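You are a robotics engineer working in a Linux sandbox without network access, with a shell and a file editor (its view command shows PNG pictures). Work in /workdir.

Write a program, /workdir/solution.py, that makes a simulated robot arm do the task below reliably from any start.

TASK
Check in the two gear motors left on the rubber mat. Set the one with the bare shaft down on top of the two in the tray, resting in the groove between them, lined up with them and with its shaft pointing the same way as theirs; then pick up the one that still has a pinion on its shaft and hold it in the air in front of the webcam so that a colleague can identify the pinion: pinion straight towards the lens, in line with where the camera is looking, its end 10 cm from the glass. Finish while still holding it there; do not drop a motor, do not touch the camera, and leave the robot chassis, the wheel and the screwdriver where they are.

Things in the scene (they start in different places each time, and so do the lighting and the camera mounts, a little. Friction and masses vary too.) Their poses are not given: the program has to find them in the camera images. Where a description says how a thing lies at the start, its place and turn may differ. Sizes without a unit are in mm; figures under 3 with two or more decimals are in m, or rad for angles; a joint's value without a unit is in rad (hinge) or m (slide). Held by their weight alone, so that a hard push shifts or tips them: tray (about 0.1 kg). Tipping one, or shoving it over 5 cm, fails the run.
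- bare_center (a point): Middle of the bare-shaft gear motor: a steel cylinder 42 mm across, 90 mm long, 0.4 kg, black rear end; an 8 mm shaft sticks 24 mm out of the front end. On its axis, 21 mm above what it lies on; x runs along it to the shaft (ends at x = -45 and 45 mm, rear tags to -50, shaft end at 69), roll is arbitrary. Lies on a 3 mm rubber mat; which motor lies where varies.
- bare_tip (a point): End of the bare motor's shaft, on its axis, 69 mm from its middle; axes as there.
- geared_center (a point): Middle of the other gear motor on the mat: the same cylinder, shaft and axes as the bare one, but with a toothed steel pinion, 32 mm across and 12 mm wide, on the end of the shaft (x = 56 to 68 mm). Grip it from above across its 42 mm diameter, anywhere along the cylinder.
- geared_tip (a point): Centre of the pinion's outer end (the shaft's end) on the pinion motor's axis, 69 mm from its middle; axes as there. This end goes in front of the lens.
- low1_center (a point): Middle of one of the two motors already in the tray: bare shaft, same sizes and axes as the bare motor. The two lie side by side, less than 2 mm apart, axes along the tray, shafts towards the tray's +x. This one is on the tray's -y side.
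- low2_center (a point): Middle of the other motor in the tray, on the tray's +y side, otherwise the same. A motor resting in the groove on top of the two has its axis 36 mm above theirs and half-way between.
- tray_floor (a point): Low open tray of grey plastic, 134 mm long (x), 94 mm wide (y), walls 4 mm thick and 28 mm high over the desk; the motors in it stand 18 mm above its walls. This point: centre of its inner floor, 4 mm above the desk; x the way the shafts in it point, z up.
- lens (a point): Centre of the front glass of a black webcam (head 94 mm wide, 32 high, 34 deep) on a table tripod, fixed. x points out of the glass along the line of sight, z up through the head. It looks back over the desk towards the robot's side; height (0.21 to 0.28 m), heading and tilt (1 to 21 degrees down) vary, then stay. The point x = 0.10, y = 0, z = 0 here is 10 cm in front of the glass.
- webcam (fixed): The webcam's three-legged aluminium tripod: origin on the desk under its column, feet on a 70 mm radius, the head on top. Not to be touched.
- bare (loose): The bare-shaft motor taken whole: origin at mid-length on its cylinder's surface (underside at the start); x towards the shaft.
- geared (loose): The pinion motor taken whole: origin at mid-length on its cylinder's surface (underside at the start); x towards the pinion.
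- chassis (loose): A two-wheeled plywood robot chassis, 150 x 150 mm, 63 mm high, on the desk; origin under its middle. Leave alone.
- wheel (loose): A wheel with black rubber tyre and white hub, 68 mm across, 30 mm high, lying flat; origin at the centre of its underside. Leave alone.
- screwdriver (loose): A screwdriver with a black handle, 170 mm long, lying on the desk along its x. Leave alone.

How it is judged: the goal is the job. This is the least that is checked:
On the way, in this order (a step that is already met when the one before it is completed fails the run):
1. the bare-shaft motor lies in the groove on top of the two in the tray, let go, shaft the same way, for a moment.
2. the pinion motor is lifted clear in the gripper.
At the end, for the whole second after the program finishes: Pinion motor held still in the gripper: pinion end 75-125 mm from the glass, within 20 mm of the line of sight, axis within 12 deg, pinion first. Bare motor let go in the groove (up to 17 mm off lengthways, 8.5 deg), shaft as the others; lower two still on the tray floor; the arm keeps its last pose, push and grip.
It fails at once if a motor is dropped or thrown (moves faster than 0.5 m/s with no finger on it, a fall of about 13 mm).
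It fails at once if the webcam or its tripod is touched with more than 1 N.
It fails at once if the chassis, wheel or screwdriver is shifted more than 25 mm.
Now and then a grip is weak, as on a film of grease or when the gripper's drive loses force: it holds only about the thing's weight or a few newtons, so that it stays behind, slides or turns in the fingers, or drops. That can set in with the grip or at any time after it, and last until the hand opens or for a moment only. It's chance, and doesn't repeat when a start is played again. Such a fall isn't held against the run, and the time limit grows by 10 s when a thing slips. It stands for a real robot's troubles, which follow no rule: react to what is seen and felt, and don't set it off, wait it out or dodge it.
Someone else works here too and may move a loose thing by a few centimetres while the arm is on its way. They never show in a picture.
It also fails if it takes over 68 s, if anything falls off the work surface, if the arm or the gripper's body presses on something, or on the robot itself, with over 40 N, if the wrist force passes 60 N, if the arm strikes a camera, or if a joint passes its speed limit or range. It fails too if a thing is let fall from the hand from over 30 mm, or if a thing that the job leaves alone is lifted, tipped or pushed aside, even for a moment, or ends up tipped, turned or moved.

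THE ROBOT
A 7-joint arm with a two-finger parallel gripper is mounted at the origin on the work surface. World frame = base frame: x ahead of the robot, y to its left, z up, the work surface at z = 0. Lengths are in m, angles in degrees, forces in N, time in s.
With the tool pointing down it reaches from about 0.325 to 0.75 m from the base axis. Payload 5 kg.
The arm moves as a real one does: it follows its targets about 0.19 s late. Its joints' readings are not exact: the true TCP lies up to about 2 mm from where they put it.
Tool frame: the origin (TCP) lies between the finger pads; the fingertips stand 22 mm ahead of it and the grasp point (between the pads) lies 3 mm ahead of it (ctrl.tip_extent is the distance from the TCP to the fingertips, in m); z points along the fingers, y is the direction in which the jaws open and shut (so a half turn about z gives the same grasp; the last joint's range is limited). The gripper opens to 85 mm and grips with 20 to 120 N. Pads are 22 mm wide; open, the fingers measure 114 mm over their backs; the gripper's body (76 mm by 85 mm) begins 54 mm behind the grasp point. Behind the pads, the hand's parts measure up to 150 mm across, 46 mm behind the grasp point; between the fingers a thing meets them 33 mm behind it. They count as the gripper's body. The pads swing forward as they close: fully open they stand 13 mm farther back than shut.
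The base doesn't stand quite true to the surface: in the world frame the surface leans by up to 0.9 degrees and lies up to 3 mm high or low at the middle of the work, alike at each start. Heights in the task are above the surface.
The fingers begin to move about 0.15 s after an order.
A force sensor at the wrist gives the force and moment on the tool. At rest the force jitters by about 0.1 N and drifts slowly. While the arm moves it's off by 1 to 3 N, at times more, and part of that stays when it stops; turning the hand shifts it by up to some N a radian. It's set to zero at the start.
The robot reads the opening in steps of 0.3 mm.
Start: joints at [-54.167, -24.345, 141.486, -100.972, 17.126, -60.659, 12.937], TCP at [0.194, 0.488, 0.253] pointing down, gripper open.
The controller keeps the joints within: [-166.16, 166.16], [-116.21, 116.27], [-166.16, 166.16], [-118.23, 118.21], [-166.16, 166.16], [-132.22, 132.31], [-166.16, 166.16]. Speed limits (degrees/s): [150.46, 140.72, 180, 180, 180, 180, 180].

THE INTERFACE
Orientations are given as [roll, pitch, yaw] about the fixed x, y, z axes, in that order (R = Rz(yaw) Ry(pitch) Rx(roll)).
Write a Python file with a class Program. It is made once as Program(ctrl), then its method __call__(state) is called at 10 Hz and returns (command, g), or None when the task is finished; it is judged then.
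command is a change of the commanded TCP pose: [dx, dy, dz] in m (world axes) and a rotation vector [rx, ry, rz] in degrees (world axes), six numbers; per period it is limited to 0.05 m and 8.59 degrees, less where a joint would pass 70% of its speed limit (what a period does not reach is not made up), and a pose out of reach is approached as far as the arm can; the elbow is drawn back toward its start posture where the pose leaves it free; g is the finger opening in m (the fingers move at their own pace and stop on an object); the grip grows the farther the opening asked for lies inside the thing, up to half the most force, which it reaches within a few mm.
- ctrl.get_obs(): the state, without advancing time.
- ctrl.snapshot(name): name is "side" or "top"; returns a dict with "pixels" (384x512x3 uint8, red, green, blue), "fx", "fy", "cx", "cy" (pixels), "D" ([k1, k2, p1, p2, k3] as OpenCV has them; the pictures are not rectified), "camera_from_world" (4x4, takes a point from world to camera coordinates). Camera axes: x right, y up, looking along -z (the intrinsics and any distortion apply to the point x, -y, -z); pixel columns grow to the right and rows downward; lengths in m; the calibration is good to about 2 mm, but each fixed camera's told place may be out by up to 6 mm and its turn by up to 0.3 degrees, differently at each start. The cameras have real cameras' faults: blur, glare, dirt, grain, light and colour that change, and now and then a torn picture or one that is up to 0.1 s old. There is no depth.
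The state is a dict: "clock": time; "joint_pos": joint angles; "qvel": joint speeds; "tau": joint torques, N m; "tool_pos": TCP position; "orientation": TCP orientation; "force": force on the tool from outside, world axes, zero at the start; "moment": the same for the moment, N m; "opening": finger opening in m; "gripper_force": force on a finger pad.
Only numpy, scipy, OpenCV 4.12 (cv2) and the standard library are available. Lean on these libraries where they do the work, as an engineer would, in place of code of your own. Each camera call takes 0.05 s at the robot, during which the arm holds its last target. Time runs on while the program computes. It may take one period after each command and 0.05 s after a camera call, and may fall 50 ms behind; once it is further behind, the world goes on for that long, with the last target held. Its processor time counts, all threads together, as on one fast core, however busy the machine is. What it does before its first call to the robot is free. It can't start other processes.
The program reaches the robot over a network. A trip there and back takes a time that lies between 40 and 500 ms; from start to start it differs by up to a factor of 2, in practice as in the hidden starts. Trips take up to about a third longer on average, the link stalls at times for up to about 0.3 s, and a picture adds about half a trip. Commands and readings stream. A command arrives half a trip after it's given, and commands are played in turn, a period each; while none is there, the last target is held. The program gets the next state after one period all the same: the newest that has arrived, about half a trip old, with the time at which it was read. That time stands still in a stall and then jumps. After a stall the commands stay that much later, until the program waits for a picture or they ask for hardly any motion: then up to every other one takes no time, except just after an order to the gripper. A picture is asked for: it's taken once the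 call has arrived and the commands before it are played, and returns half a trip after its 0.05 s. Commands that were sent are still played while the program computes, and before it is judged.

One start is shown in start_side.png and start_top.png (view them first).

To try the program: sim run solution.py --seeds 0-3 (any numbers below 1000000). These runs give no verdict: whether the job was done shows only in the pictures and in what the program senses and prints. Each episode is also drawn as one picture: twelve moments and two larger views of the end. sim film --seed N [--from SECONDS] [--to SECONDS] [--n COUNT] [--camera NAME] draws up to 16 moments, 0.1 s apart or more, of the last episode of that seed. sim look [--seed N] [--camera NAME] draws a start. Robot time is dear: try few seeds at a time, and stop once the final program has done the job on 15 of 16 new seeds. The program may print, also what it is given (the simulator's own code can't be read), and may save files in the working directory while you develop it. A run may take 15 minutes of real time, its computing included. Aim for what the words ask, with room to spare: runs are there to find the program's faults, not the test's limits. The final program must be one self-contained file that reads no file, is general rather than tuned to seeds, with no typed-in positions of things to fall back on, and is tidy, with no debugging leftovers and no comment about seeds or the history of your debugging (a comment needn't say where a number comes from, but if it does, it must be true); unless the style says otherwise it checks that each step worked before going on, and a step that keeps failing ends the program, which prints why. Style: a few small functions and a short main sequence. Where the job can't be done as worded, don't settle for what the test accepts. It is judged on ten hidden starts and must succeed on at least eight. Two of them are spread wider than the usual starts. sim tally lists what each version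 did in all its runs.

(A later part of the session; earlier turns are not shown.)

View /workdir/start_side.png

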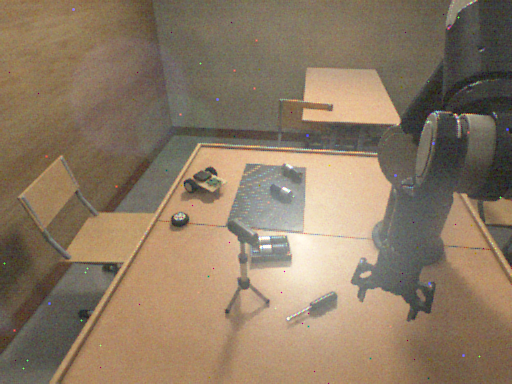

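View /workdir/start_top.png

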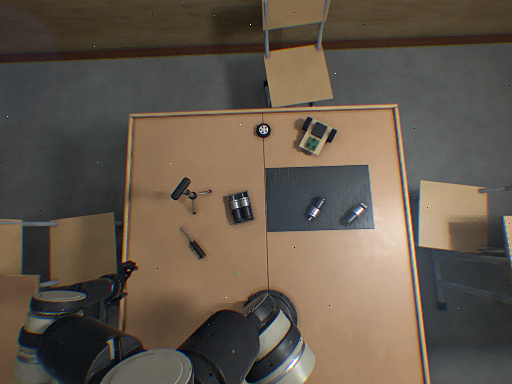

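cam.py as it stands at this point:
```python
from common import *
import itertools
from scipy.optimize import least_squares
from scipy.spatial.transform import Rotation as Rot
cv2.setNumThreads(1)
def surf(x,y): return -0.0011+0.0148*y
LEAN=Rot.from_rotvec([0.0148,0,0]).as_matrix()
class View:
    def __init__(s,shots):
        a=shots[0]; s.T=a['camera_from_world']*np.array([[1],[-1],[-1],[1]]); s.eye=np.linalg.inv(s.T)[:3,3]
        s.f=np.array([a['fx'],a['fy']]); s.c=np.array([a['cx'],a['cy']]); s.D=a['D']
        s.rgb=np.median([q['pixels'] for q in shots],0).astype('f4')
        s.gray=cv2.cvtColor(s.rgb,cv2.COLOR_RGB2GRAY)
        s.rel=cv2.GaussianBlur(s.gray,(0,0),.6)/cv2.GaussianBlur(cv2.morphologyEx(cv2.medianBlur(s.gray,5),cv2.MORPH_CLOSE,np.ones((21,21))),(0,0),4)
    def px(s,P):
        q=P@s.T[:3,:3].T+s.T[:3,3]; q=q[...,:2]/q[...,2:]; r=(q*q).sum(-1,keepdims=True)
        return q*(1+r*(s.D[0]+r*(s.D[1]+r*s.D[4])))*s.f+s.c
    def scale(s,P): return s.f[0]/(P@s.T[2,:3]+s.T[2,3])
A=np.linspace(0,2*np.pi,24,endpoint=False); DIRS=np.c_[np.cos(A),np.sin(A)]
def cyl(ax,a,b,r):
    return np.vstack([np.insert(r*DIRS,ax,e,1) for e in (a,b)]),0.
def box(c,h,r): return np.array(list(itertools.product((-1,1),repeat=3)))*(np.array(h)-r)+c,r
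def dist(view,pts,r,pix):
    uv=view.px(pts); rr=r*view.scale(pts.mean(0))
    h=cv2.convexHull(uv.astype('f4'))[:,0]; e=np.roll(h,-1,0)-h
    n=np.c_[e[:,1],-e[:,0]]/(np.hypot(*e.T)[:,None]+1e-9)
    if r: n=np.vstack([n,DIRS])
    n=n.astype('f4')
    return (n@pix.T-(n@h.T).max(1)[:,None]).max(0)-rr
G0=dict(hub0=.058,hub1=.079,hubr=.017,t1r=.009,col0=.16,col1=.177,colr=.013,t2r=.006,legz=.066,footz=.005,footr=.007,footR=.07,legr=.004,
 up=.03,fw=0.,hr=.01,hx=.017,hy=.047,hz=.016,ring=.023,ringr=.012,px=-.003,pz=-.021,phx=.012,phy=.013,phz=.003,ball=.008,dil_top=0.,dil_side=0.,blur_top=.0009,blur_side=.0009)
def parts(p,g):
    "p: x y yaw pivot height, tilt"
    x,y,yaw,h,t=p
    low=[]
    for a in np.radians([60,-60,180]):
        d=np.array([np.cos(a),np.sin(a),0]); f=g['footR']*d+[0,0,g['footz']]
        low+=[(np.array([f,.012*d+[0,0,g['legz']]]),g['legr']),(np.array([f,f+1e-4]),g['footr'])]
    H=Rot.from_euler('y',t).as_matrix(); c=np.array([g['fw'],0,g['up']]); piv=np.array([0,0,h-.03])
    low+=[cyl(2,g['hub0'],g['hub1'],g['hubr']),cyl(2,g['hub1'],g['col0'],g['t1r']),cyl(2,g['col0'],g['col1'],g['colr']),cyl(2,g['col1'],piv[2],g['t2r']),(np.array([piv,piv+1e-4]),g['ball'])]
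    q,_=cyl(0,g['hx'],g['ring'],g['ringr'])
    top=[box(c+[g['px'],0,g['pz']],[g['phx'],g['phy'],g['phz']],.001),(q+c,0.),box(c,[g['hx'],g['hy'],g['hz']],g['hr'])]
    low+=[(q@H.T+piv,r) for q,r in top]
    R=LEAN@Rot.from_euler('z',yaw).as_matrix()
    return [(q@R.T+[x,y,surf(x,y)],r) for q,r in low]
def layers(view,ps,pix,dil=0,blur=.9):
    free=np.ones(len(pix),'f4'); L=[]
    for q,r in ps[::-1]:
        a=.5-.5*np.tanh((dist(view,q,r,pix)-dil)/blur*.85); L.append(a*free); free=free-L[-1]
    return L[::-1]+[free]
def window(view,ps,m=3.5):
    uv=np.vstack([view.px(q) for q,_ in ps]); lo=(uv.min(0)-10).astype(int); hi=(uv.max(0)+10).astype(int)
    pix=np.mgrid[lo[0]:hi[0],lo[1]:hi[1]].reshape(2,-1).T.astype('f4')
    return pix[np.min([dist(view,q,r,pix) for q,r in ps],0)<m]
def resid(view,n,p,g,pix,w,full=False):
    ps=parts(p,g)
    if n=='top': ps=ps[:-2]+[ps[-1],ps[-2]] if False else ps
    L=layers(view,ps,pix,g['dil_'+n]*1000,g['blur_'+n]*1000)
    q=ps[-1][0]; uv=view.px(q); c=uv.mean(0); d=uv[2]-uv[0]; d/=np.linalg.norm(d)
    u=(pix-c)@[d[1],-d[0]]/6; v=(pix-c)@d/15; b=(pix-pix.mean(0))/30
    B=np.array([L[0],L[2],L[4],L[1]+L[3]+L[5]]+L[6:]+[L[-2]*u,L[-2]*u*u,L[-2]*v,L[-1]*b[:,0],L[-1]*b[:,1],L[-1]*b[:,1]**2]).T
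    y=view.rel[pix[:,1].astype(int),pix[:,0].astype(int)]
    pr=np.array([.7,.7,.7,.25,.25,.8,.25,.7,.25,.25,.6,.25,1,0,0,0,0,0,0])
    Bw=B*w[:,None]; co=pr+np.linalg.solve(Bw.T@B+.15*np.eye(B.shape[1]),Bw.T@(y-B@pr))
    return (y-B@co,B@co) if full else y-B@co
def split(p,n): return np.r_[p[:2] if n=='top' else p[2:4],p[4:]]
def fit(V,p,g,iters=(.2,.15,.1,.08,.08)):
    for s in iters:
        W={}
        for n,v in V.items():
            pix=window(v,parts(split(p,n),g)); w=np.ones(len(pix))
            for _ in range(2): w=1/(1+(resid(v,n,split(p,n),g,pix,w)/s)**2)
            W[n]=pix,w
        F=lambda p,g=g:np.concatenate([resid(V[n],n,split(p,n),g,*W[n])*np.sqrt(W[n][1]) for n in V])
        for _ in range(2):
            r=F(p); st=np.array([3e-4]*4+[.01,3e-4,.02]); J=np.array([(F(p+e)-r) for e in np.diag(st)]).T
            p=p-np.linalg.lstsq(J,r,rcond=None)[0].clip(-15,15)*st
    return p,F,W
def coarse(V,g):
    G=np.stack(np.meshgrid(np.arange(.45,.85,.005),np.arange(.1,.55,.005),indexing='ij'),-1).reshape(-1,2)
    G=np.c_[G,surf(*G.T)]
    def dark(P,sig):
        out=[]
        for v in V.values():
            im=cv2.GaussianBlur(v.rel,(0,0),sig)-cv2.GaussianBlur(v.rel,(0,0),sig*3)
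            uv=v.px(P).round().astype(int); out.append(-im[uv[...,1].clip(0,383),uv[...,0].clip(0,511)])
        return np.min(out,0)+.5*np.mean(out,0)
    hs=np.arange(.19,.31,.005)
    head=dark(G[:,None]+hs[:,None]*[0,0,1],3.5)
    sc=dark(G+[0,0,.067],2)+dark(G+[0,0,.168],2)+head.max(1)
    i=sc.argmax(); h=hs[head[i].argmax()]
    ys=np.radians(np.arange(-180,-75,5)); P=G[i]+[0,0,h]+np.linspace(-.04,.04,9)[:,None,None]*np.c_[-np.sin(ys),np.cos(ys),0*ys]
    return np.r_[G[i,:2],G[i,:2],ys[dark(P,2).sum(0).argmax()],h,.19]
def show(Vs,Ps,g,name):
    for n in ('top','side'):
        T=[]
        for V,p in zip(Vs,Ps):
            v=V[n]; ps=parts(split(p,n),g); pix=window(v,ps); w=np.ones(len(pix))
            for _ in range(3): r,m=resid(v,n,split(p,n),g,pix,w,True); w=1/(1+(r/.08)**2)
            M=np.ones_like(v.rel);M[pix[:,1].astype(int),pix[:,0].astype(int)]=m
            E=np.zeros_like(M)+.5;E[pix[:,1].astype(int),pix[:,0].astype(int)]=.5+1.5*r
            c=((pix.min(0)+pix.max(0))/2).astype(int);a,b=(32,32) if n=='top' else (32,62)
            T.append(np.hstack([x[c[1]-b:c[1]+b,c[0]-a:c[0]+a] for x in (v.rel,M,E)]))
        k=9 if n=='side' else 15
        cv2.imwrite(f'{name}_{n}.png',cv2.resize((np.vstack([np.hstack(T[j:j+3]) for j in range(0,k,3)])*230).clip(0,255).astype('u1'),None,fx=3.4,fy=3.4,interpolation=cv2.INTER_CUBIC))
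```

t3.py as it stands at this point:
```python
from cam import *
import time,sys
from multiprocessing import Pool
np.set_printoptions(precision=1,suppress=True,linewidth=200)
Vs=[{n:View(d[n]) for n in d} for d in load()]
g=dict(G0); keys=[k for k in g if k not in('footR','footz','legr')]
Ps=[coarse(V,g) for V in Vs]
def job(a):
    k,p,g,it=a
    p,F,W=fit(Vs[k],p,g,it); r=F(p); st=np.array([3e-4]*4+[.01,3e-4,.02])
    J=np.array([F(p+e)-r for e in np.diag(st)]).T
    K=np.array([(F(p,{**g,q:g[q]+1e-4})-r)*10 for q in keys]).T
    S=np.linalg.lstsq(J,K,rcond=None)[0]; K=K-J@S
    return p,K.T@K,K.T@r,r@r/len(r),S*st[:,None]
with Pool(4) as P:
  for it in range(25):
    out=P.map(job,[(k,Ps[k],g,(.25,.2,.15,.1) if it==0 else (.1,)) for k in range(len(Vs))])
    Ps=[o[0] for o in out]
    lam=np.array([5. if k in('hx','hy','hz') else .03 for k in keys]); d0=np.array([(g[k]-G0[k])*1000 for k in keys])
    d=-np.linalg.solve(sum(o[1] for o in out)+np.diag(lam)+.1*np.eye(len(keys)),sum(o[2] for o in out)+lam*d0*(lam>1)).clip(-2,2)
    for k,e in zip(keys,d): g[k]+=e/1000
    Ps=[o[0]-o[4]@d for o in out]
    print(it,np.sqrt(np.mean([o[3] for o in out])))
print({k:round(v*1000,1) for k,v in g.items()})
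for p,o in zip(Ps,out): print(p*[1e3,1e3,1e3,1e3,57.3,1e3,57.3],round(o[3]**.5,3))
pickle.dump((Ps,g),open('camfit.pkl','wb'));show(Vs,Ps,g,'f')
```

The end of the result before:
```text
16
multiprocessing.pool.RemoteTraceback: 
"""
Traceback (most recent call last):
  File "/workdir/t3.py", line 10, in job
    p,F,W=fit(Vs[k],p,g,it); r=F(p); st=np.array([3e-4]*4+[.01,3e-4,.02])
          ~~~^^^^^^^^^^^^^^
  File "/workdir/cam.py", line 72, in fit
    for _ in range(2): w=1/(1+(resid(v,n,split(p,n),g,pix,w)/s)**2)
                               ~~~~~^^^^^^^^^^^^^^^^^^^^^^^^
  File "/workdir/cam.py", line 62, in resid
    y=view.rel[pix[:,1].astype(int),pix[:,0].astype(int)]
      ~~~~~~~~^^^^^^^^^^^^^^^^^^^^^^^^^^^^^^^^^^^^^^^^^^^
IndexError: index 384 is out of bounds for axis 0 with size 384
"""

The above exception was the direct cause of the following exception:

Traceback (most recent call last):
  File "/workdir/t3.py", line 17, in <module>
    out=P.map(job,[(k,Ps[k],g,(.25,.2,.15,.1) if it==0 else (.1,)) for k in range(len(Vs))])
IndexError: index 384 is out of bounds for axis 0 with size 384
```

```bash
cd /workdir; python3 - <<'E'
s=open('cam.py').read()
a=s.index('def coarse');b=s.index('def show')
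s=s[:a]+'''def coarse(V,g,dbg=False):
    maps={}
    for n,v in V.items():
        for sig in (1.2,2,3.2):
            m=cv2.GaussianBlur(v.rel,(0,0),2.5*sig)-cv2.GaussianBlur(v.rel,(0,0),sig)
            maps[n,sig]=np.log(cv2.dilate(m,np.ones((3,3))).clip(0,.2)+.03)
    def dark(P,sig):
        out=0
        for n,v in V.items():
            uv=v.px(P).round().astype(int); out=out+maps[n,sig][uv[...,1].clip(0,383),uv[...,0].clip(0,511)]
        return out
    G=np.mgrid[.35:.9:.005,-.1:.62:.005].reshape(2,-1).T; G=np.c_[G,surf(*G.T)]
    s=dark(G+[0,0,.067],2)+dark(G+[0,0,.168],2); i=np.argsort(-s)[:300]; G=G[i]; s=s[i]
    hs=np.arange(.2,.3,.008); ys=np.radians(np.arange(-200,-60,6))
    d=lambda a:np.c_[np.cos(a),np.sin(a),0*a]
    feet=sum(dark(G[:,None]+.07*d(ys+a)+[0,0,.005],1.2) for a in (-1.047,1.047))
    head=sum(dark(G[:,None,None]+hs[:,None,None]*[0,0,1]+e*d(ys+1.571),3.2) for e in (-.03,0,.03))
    sc=s[:,None,None]+.5*feet[:,None]+.6*head
    i,j,k=np.unravel_index(sc.argmax(),sc.shape)
    if dbg: print(G[i],hs[j],np.degrees(ys[k]),sc.max().round(1),sc[np.linalg.norm(G-G[i],axis=1)>.04].max().round(1))
    return np.r_[G[i,:2],G[i,:2],ys[k],hs[j],.19]
'''+s[b:]
s=s.replace("lo=(uv.min(0)-10).astype(int); hi=(uv.max(0)+10).astype(int)","lo=(uv.min(0)-10).astype(int).clip(0); hi=np.minimum((uv.max(0)+10).astype(int),(512,384))")
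open('cam.py','w').write(s)
E
sed -i 's/coarse(V,g) for/coarse(V,g,True) for/' t3.py
OMP_NUM_THREADS=1 OPENBLAS_NUM_THREADS=1 python3 t3.py
```

```text
[0.6 0.3 0. ] 0.25600000000000006 -110.0 -14.5 -17.6
[0.6 0.4 0. ] 0.23200000000000004 -116.00000000000001 -14.6 -19.2
[0.6 0.3 0. ] 0.26400000000000007 -122.0 -14.5 -20.0
[0.7 0.3 0. ] 0.24000000000000005 -110.0 -15.0 -20.3
[0.6 0.4 0. ] 0.23200000000000004 -104.0 -14.4 -18.5
[0.6 0.4 0. ] 0.25600000000000006 -116.00000000000001 -14.6 -18.5
[0.6 0.3 0. ] 0.24800000000000005 -110.0 -14.5 -17.8
[0.6 0.4 0. ] 0.20800000000000002 -134.0 -15.1 -17.5
[0.6 0.3 0. ] 0.25600000000000006 -134.0 -14.4 -17.8
[0.7 0.4 0. ] 0.25600000000000006 -110.0 -15.1 -20.5
[0.6 0.3 0. ] 0.24000000000000005 -122.0 -15.5 -19.0
[0.7 0.4 0. ] 0.23200000000000004 -116.00000000000001 -15.7 -18.2
[0.7 0.4 0. ] 0.24800000000000005 -134.0 -14.2 -19.0
[0.6 0.4 0. ] 0.26400000000000007 -116.00000000000001 -14.5 -19.4
[0.7 0.4 0. ] 0.21600000000000003 -110.0 -14.2 -18.9
[0.6 0.4 0. ] 0.24800000000000005 -110.0 -14.3 -20.1
[0.6 0.3 0. ] 0.24000000000000005 -128.0 -16.4 -19.7
[0.7 0.4 0. ] 0.21600000000000003 -110.0 -14.5 -19.4
[0.5 0.5 0. ] 0.24000000000000005 -116.00000000000001 -14.6 -17.7
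[0.6 0.4 0. ] 0.24800000000000005 -110.0 -14.2 -18.9
[0.6 0.3 0. ] 0.25600000000000006 -104.0 -14.4 -18.0
[0.6 0.3 0. ] 0.23200000000000004 -110.0 -14.2 -17.7
[0.7 0.4 0. ] 0.21600000000000003 -104.0 -14.4 -18.4
[0.7 0.3 0. ] 0.25600000000000006 -122.0 -14.5 -18.4
[0.7 0.4 0. ] 0.24800000000000005 -134.0 -14.4 -18.0
[0.6 0.4 0. ] 0.22400000000000003 -110.0 -14.7 -18.4
[0.6 0.3 0. ] 0.25600000000000006 -134.0 -14.7 -19.1
[0.6 0.3 0. ] 0.24000000000000005 -110.0 -14.5 -18.6
[0.6 0.4 0. ] 0.24000000000000005 -116.00000000000001 -14.5 -16.9
[0.6 0.3 0. ] 0.22400000000000003 -122.0 -14.4 -18.6
[0.6 0.4 0. ] 0.26400000000000007 -110.0 -14.6 -19.9
[0.7 0.3 0. ] 0.26400000000000007 -116.00000000000001 -14.6 -20.3
[0.6 0.3 0. ] 0.26400000000000007 -110.0 -15.7 -18.5
0 0.0520530672510017
1 0.049063990639805245
2 0.047380708833173656
3 0.04669230113623142
4 0.04638941507592534
5 0.04623804018228743
6 0.04615094800910641
7 0.04609248135686739
8 0.04607013015340397
9 0.04605045776966673
10 0.04604036023509695
11 0.046027065944010515
12 0.04601873240061606
13 0.046007332246081556
14 0.04599651122224868
15 0.045982392077682566
16 0.045968441065276686
17 0.04595501104459337
18 0.045938187256181914
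19 0.045921663865072536
20 0.04591329003021494
21 0.045908522130945484
22 0.04590348086380622
23 0.04589998946745588
24 0.04589918024884025
{'hub0': np.float64(58.2), 'hub1': np.float64(76.8), 'hubr': np.float64(15.2), 't1r': np.float64(7.3), 'col0': np.float64(158.5), 'col1': np.float64(174.7), 'colr': np.float64(10.9), 't2r': np.float64(4.5), 'legz': np.float64(65.2), 'footz': 5.0, 'footr': np.float64(5.2), 'footR': 70.0, 'legr': 4.0, 'up': np.float64(30.3), 'fw': np.float64(-5.5), 'hr': np.float64(14.5), 'hx': np.float64(16.1), 'hy': np.float64(47.2), 'hz': np.float64(15.8), 'ring': np.float64(18.9), 'ringr': np.float64(11.2), 'px': np.float64(-1.3), 'pz': np.float64(-25.1), 'phx': np.float64(1.6), 'phy': np.float64(9.3), 'phz': np.float64(3.3), 'ball': np.float64(4.9), 'dil_top': np.float64(0.0), 'dil_side': np.float64(0.2), 'blur_top': np.float64(0.6), 'blur_side': np.float64(0.9)}
[ 648.8  355.2  651.7  348.4 -105.5  256.1   15.6] 0.049
[ 609.8  432.3  599.9  434.9 -116.4  239.    22.1] 0.045
[ 644.6  344.9  643.7  351.7 -125.6  267.3   14.4] 0.048
[ 710.1  341.2  711.3  349.3 -119.9  244.4   16.5] 0.047
[ 624.5  425.   624.6  429.8 -107.8  250.8   13.4] 0.048
[ 645.6  372.1  645.3  374.9 -114.9  264.6   13. ] 0.038
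[ 645.4  296.2  648.6  299.5 -112.2  248.3   11.6] 0.046
[ 585.7  420.9  581.2  417.1 -134.6  229.7   15.7] 0.044
[ 644.9  326.   648.   330.9 -133.6  246.    12.7] 0.048
[ 689.7  415.1  680.2  426.  -108.   266.    17.9] 0.044
[ 640.3  327.6  652.6  326.9 -125.   250.8   14.3] 0.039
[ 698.2  353.5  694.6  364.2 -119.4  236.2   14.2] 0.045
[ 712.2  377.7  712.   380.8 -132.6  268.1   18.3] 0.047
[ 643.8  448.   635.8  445.5 -112.7  271.8    8.4] 0.044
[ 707.3  357.2  711.8  353.3 -114.4  223.1   12.1] 0.046
[ 628.2  380.2  624.5  382.5 -111.2  259.8   14.3] 0.047
[ 602.3  322.9  609.3  323.6 -130.8  238.7   19.5] 0.047
[ 680.3  389.9  677.8  397.1 -107.   227.    15.2] 0.037
[ 524.3  510.5  529.2  513.1 -114.3  251.2   15.6] 0.048
[ 617.3  411.1  620.8  407.2 -111.   247.5   17.1] 0.051
[ 621.2  325.9  628.4  319.4 -107.   263.2   13.9] 0.046
[ 654.4  295.8  652.2  299.7 -114.2  242.6   18.9] 0.052
[ 670.5  375.5  665.   382.3 -105.8  221.9   19.4] 0.047
[ 684.8  315.1  670.8  314.3 -126.9  244.1   17.6] 0.049
[ 668.6  362.1  675.3  352.3 -133.9  257.5   17.4] 0.046
[ 627.1  358.6  633.8  362.3 -106.1  228.4   19.6] 0.046
[ 599.4  325.2  600.7  324.1 -132.5  256.5   15.3] 0.047
[ 592.4  341.4  582.8  349.2 -111.2  251.4   10.9] 0.049
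[ 593.6  428.2  598.8  433.7 -119.5  252.9   17.3] 0.043
[ 617.4  304.6  629.8  306.5 -120.7  227.    21.1] 0.046
[ 617.1  385.7  615.4  392.6 -112.2  269.2   14.5] 0.043
[ 688.2  337.   675.5  333.4 -115.2  270.9   18.8] 0.044
[ 590.4  324.6  592.9  318.9 -110.7  270.9    9.7] 0.045
```

```bash
cd /workdir; mkdir -p film; for s in $(seq 1 32); do for c in side top; do f=$(sim film --seed $s --n 1 --from 0 --to 0.05 --camera $c | awk '{print $2}'); cp $f film/${c}_$s.png; done; done; python3 -c "
import cv2;print(cv2.imread('film/side_1.png').shape)"; ls film | wc -l
```

```text
(450, 1200, 3)
64
```

```bash
cd /workdir; cat > t4.py <<'E'
from cam import *
D=load();Ps,g=pickle.load(open('camfit.pkl','rb'))
def f(i): i=cv2.resize(i,(512,384),interpolation=cv2.INTER_AREA)[130:300,150:380].mean(2).astype('f4'); i=cv2.GaussianBlur(i,(0,0),1)-cv2.GaussianBlur(i,(0,0),4); return (i/np.linalg.norm(i)).ravel()
F={s:cv2.imread(f'film/side_{s}.png')[:,:600] for s in range(1,33)}
ff={s:f(F[s]) for s in F};seed={}
for k,d in enumerate(D):
    a=f(d['side'][0]['pixels']);s=max(ff,key=lambda s:ff[s]@a)
    if ff[s]@a>.5: seed[k]=s
print(seed);pickle.dump(seed,open('seedmap.pkl','wb'))
ks=sorted(seed,key=lambda k:Ps[k][6]);ks=ks[:6]+ks[-6:]
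for n in('side','top'):
  T=[]
  for k in ks:
    p=split(Ps[k],n);u,v=((View(D[k][n]).px(np.r_[p[:2],p[3]-.01])+.5)*600/512).astype(int)
    c=cv2.imread(f'film/{n}_{seed[k]}.png')[v-22:v+22,u-22:u+22]
    c=cv2.resize((255*(c/255)**.6).astype('u1'),None,fx=11,fy=11,interpolation=cv2.INTER_LANCZOS4);cv2.putText(c,'%.0f %.0f'%(p[4]*57.3,p[2]*57.3),(5,25),0,.8,(255,0,0),2);T.append(c)
  cv2.imwrite(f'h_{n}.png',np.vstack([np.hstack(T[4*j:4*j+4]) for j in range(3)]))
E
python3 t4.py
```

View /workdir/h_side.png

View /workdir/h_top.png

```text
{0: 1, 2: 2, 3: 4, 4: 3, 5: 5, 6: 6, 7: 8, 8: 7, 9: 9, 10: 11, 11: 10, 12: 12, 13: 13, 14: 14, 15: 15, 16: 16, 17: 18, 18: 20, 19: 19, 20: 17, 21: 22, 22: 23, 23: 21, 24: 24, 25: 26, 26: 28, 27: 27, 28: 25, 29: 30, 30: 29, 31: 31, 32: 32}
```

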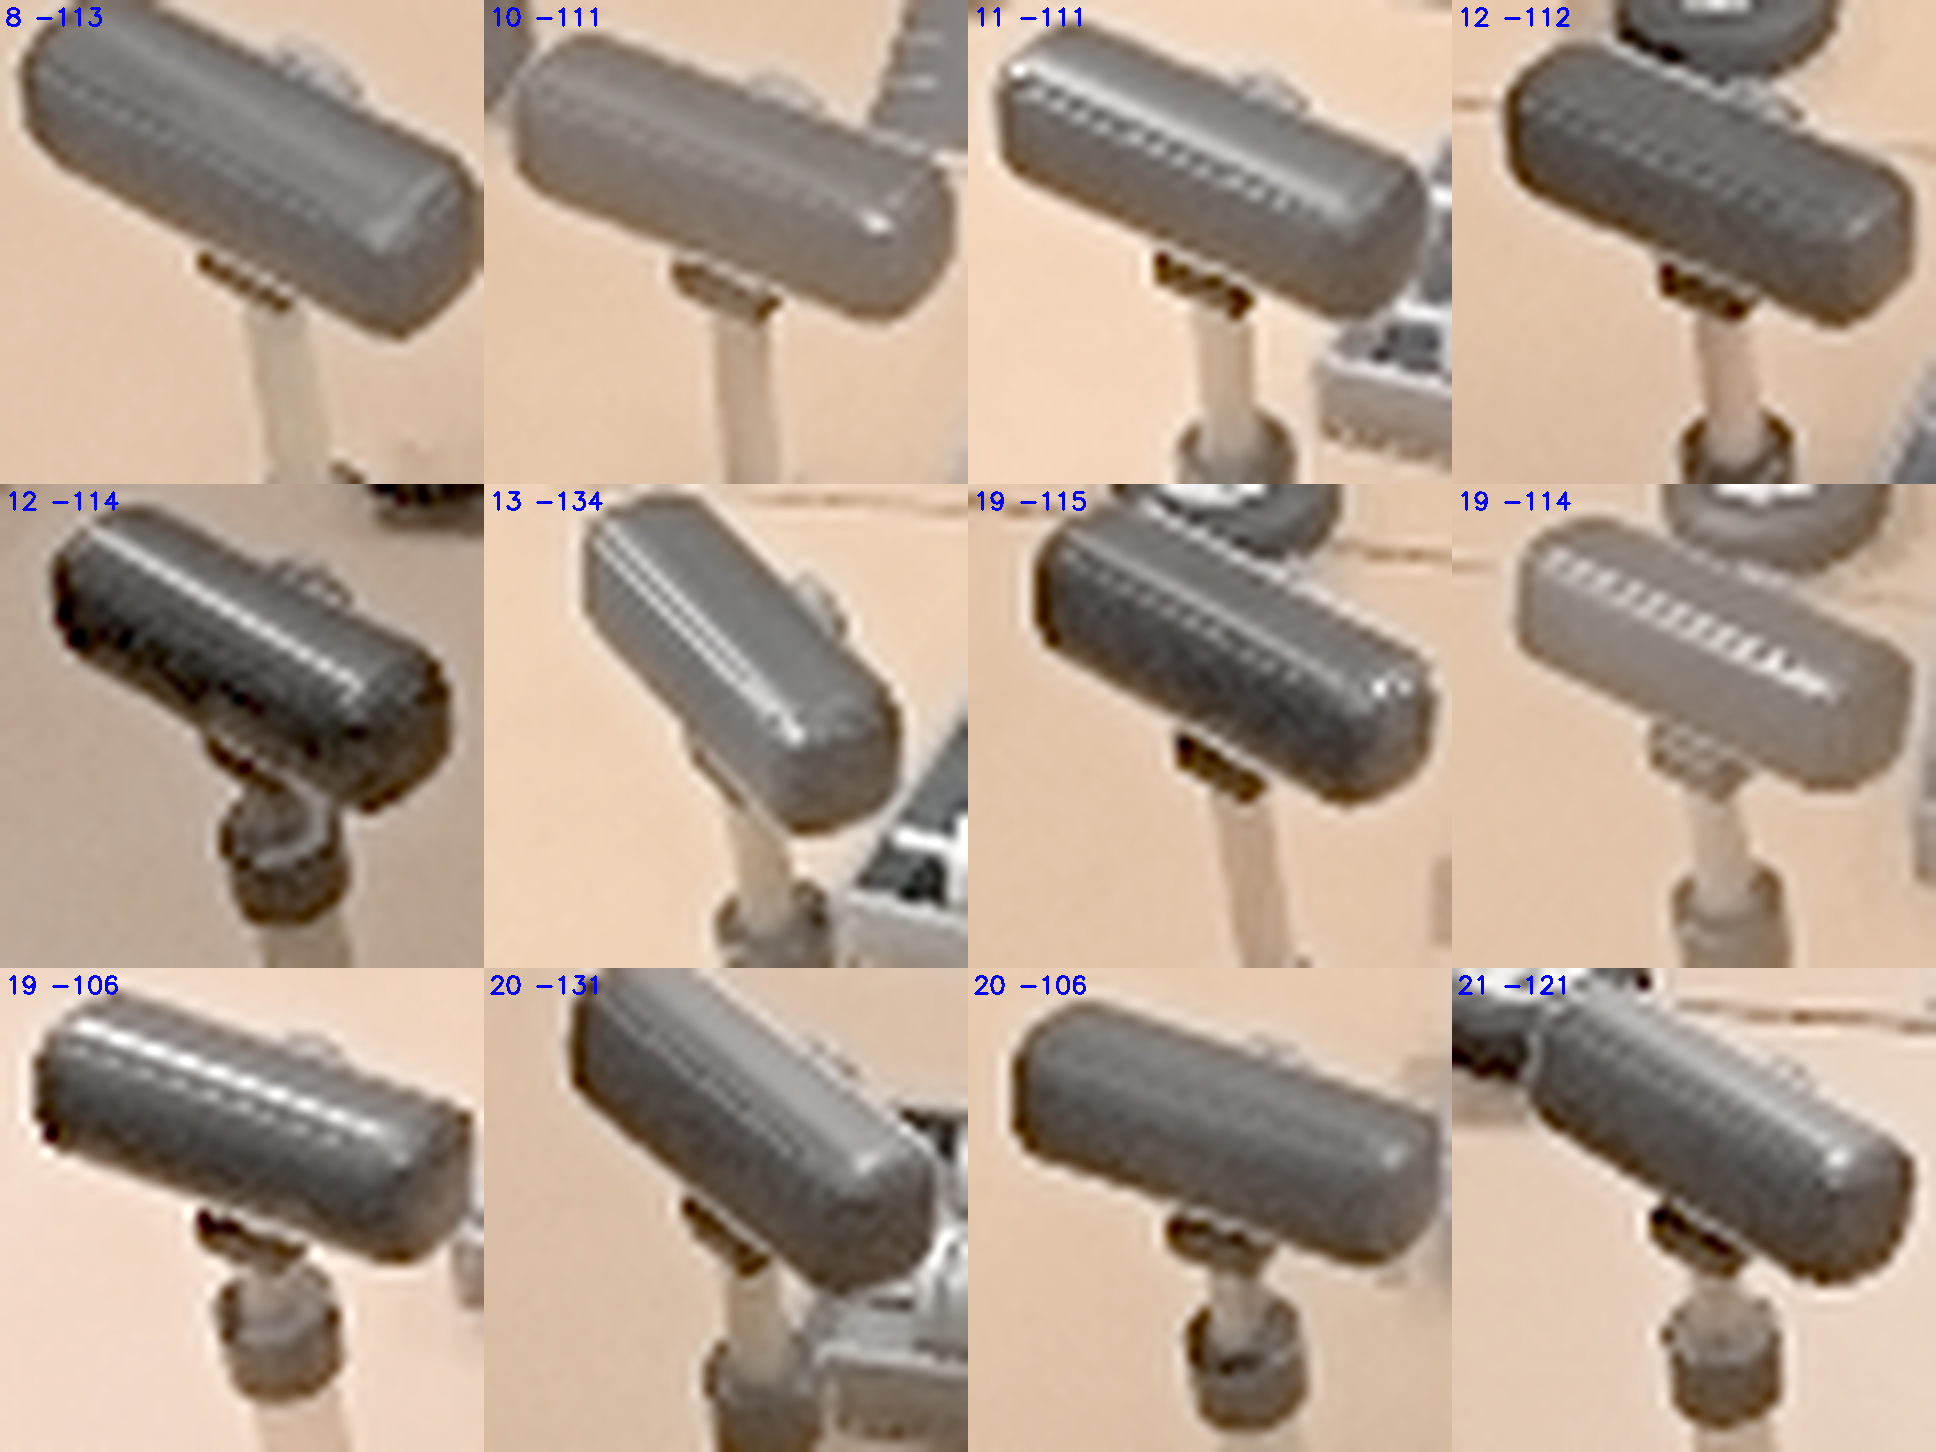

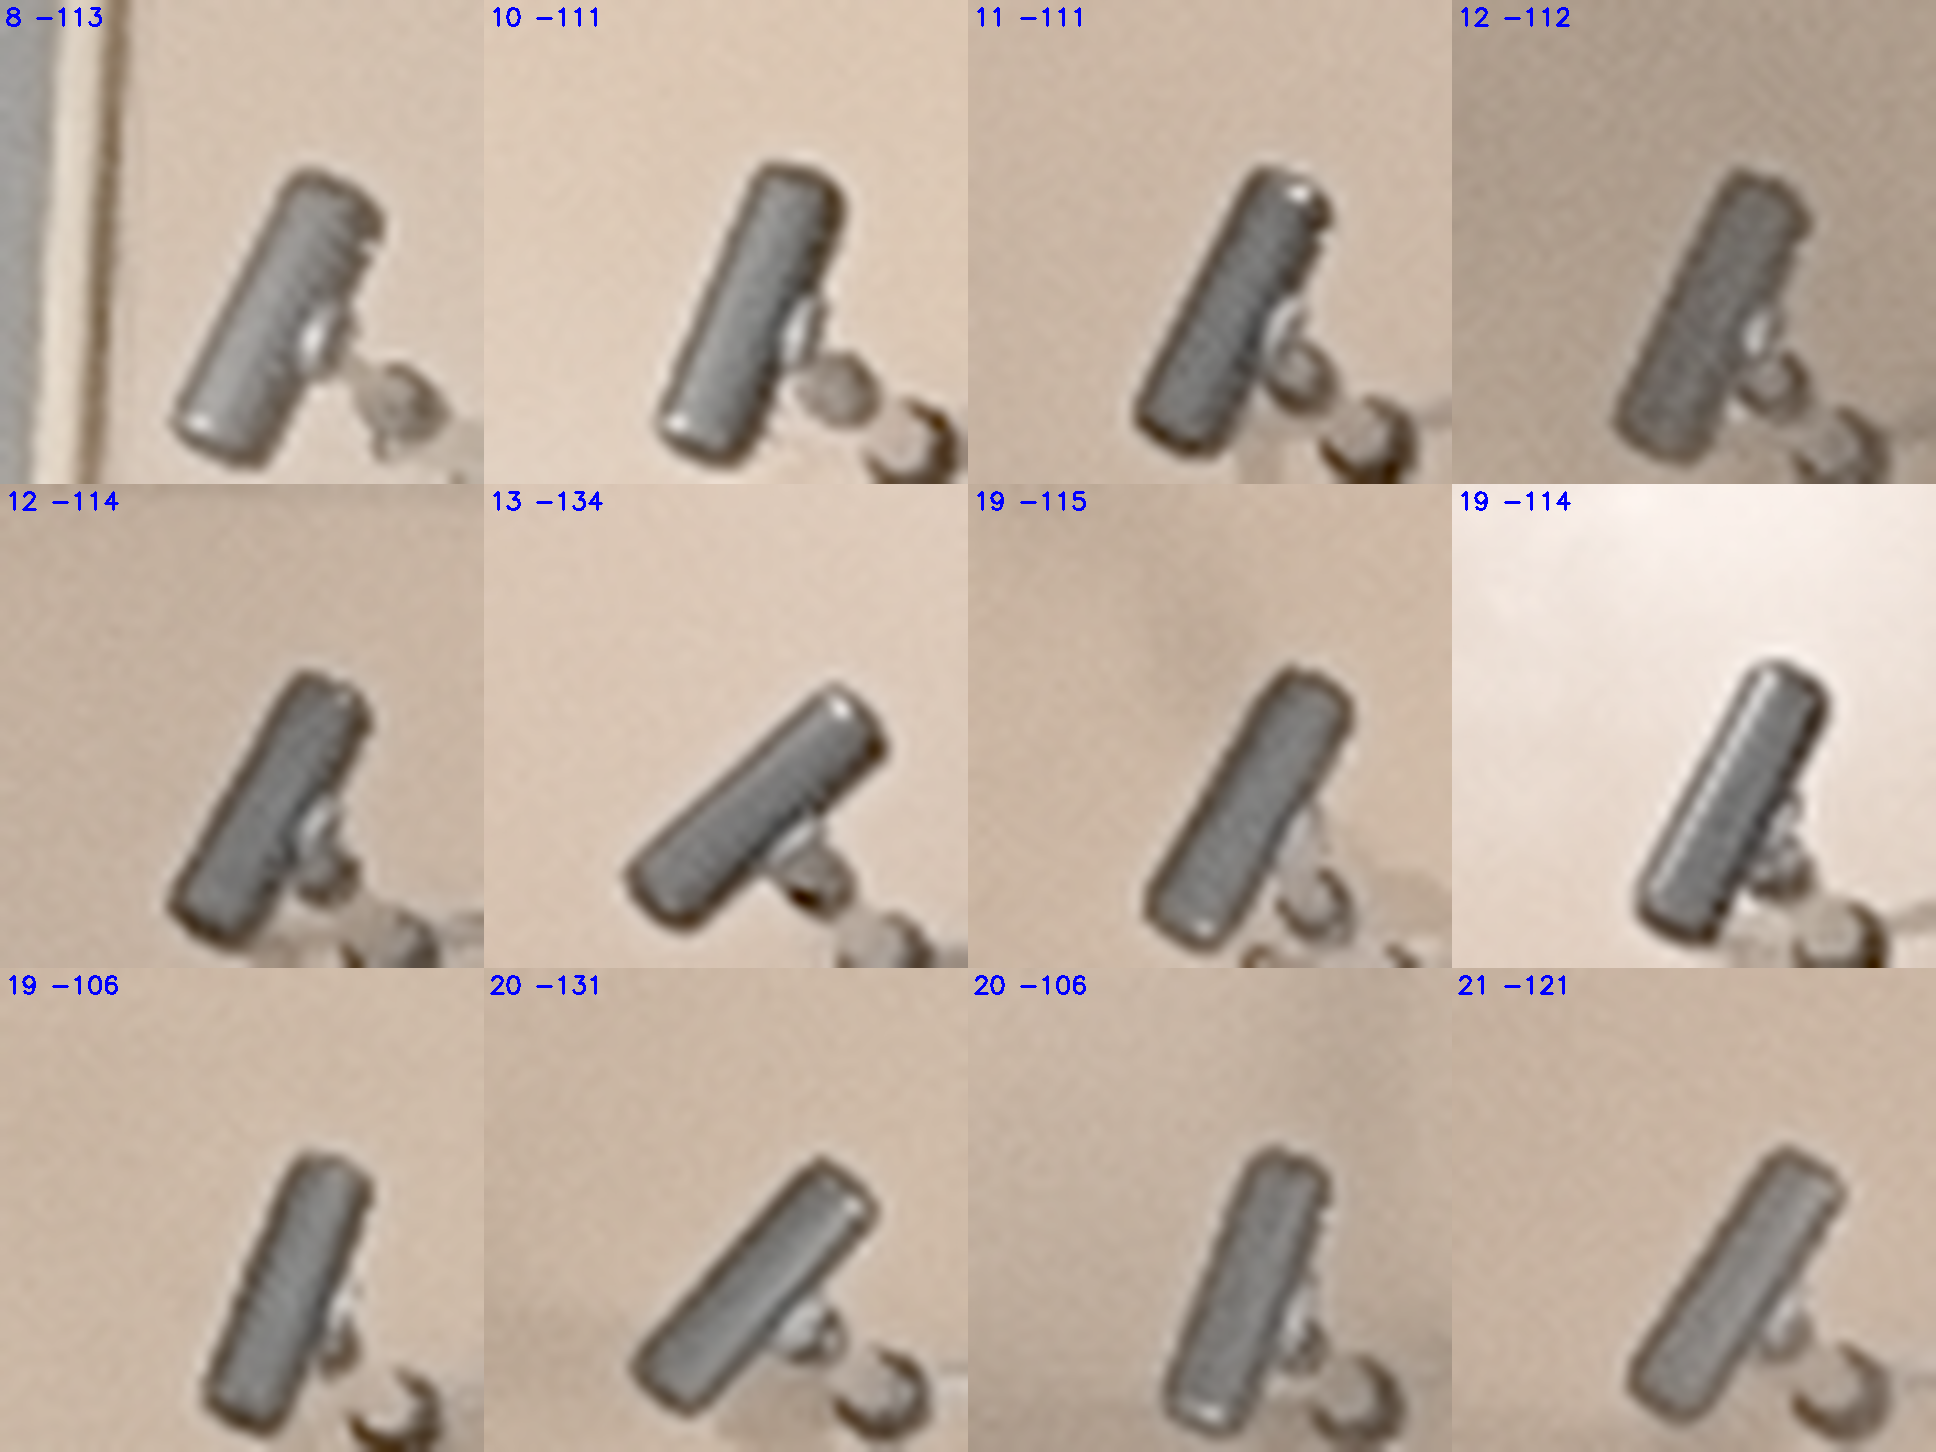

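```bash
cd /workdir; cat > t5.py <<'E'
from cam import *
import time,sys
from multiprocessing import Pool
np.set_printoptions(precision=1,suppress=True,linewidth=200)
D=load();Ps,g=pickle.load(open('camfit.pkl','rb'));seed=pickle.load(open('seedmap.pkl','rb'))
mode=sys.argv[1]
ks=sorted(seed);Ps=[Ps[k] for k in ks]
def filmshot(k,n):
    s=dict(D[k][n][0]);c=600/512
    s['pixels']=cv2.imread(f'film/{n}_{seed[k]}.png')[:,:600,::-1]
    s.update(fx=s['fx']*c,fy=s['fy']*c,cx=(s['cx']+.5)*c-.5,cy=(s['cy']+.5)*c-.5);return [s]
Vs=[{n:View(filmshot(k,n) if mode=='film' else D[k][n]) for n in D[k]} for k in ks]
g.update(hx=.014,hz=.015,hr=.009,ring=.02,ringr=.012,fw=-.003,up=.028,phx=.01,phy=.012,phz=.003,px=-.006,pz=-.021,ball=.006,dil_top=0,dil_side=0)
for p in Ps: p[6]-=.08
keys=[k for k in g if k not in('footR','footz','legr','hy')];g['hy']=.047
def job(a):
    k,p,g,it=a
    p,F,W=fit(Vs[k],p,g,it); r=F(p); st=np.array([3e-4]*4+[.01,3e-4,.02])
    J=np.array([F(p+e)-r for e in np.diag(st)]).T
    K=np.array([(F(p,{**g,q:g[q]+1e-4})-r)*10 for q in keys]).T
    S=np.linalg.lstsq(J,K,rcond=None)[0]; K=K-J@S
    return p,K.T@K,K.T@r,r@r/len(r),S*st[:,None]
with Pool(4) as P:
  for it in range(30):
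    out=P.map(job,[(k,Ps[k],g,(.25,.2,.15,.1) if it==0 else (.12,)) for k in range(len(Vs))])
    d=-1.3*np.linalg.solve(sum(o[1] for o in out)+.05*np.eye(len(keys)),sum(o[2] for o in out)).clip(-1,1)
    for k,e in zip(keys,d): g[k]+=e/1000
    Ps=[o[0]-o[4]@d for o in out]
print(np.sqrt(np.mean([o[3] for o in out])),{k:round(float(v)*1000,1) for k,v in g.items()})
t=np.array(Ps)[:,6]*57.3;print(t,t.mean(),t.std());print(np.array(Ps)[:,5]*1000)
pickle.dump((Ps,g),open(f'camfit_{mode}.pkl','wb'));show(Vs,Ps,g,'f')
E
sed -i 's/(512,384))/view.rel.shape[::-1])/' cam.py
export OMP_NUM_THREADS=1 OPENBLAS_NUM_THREADS=1; python3 t5.py real; python3 t5.py film
```

```text
0.04951629776145276 {'hub0': 58.2, 'hub1': 77.2, 'hubr': 14.5, 't1r': 6.9, 'col0': 158.8, 'col1': 174.6, 'colr': 10.5, 't2r': 4.1, 'legz': 65.1, 'footz': 5.0, 'footr': 4.6, 'footR': 70.0, 'legr': 4.0, 'up': 35.4, 'fw': -4.1, 'hr': 12.5, 'hx': 14.3, 'hy': 47.0, 'hz': 15.1, 'ring': 18.1, 'ringr': 11.5, 'px': -3.0, 'pz': -24.9, 'phx': 1.6, 'phy': 8.9, 'phz': 3.3, 'ball': 2.4, 'dil_top': 0.2, 'dil_side': 0.4, 'blur_top': 0.7, 'blur_side': 1.0}
[11.3 10.1 11.5  9.3  8.5  7.3 10.8  8.9 12.8  9.7  9.8 12.7  4.9  7.8  9.8 13.9 10.8 10.9 12.2  9.4 13.9 14.4 12.7 12.7 14.7 10.6  6.7 12.5 15.7 10.2 13.5  5.3] 10.78547298310935 2.6220934023172315
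[250.9 262.5 239.5 246.  260.  243.5 224.8 241.3 261.4 245.9 231.  263.5 267.1 218.6 255.  233.8 222.1 246.4 242.4 258.7 237.7 217.  239.5 252.6 223.2 251.7 246.7 248.1 222.3 264.4 266.1 266.5]
0.05297783076644016 {'hub0': 56.6, 'hub1': 77.4, 'hubr': 14.7, 't1r': 7.4, 'col0': 156.9, 'col1': 174.0, 'colr': 10.9, 't2r': 4.5, 'legz': 63.9, 'footz': 5.0, 'footr': 4.9, 'footR': 70.0, 'legr': 4.0, 'up': 21.9, 'fw': -3.9, 'hr': 12.8, 'hx': 14.3, 'hy': 47.0, 'hz': 15.7, 'ring': 13.0, 'ringr': 28.4, 'px': -0.7, 'pz': -26.4, 'phx': 1.1, 'phy': 10.2, 'phz': -0.6, 'ball': 9.8, 'dil_top': -0.1, 'dil_side': 0.4, 'blur_top': 0.7, 'blur_side': 0.7}
[16.8 15.6 16.6 14.  12.9 10.5 16.2 15.1 18.8 14.1 13.5 19.1  6.8 12.3 13.8 22.3 15.2 16.8 17.3 13.2 20.5 21.3 19.2 19.8 20.8 17.5 10.9 18.6 20.8 15.3 18.2  9.7] 16.050497959279685 3.639436129655294
[262.7 273.8 251.  257.6 270.8 254.9 236.1 253.2 272.3 257.3 243.4 274.7 279.  229.8 266.1 246.8 234.  257.7 254.2 269.6 248.7 229.1 250.5 263.4 234.9 262.6 257.1 259.6 234.7 275.9 277.8 276.7]
```

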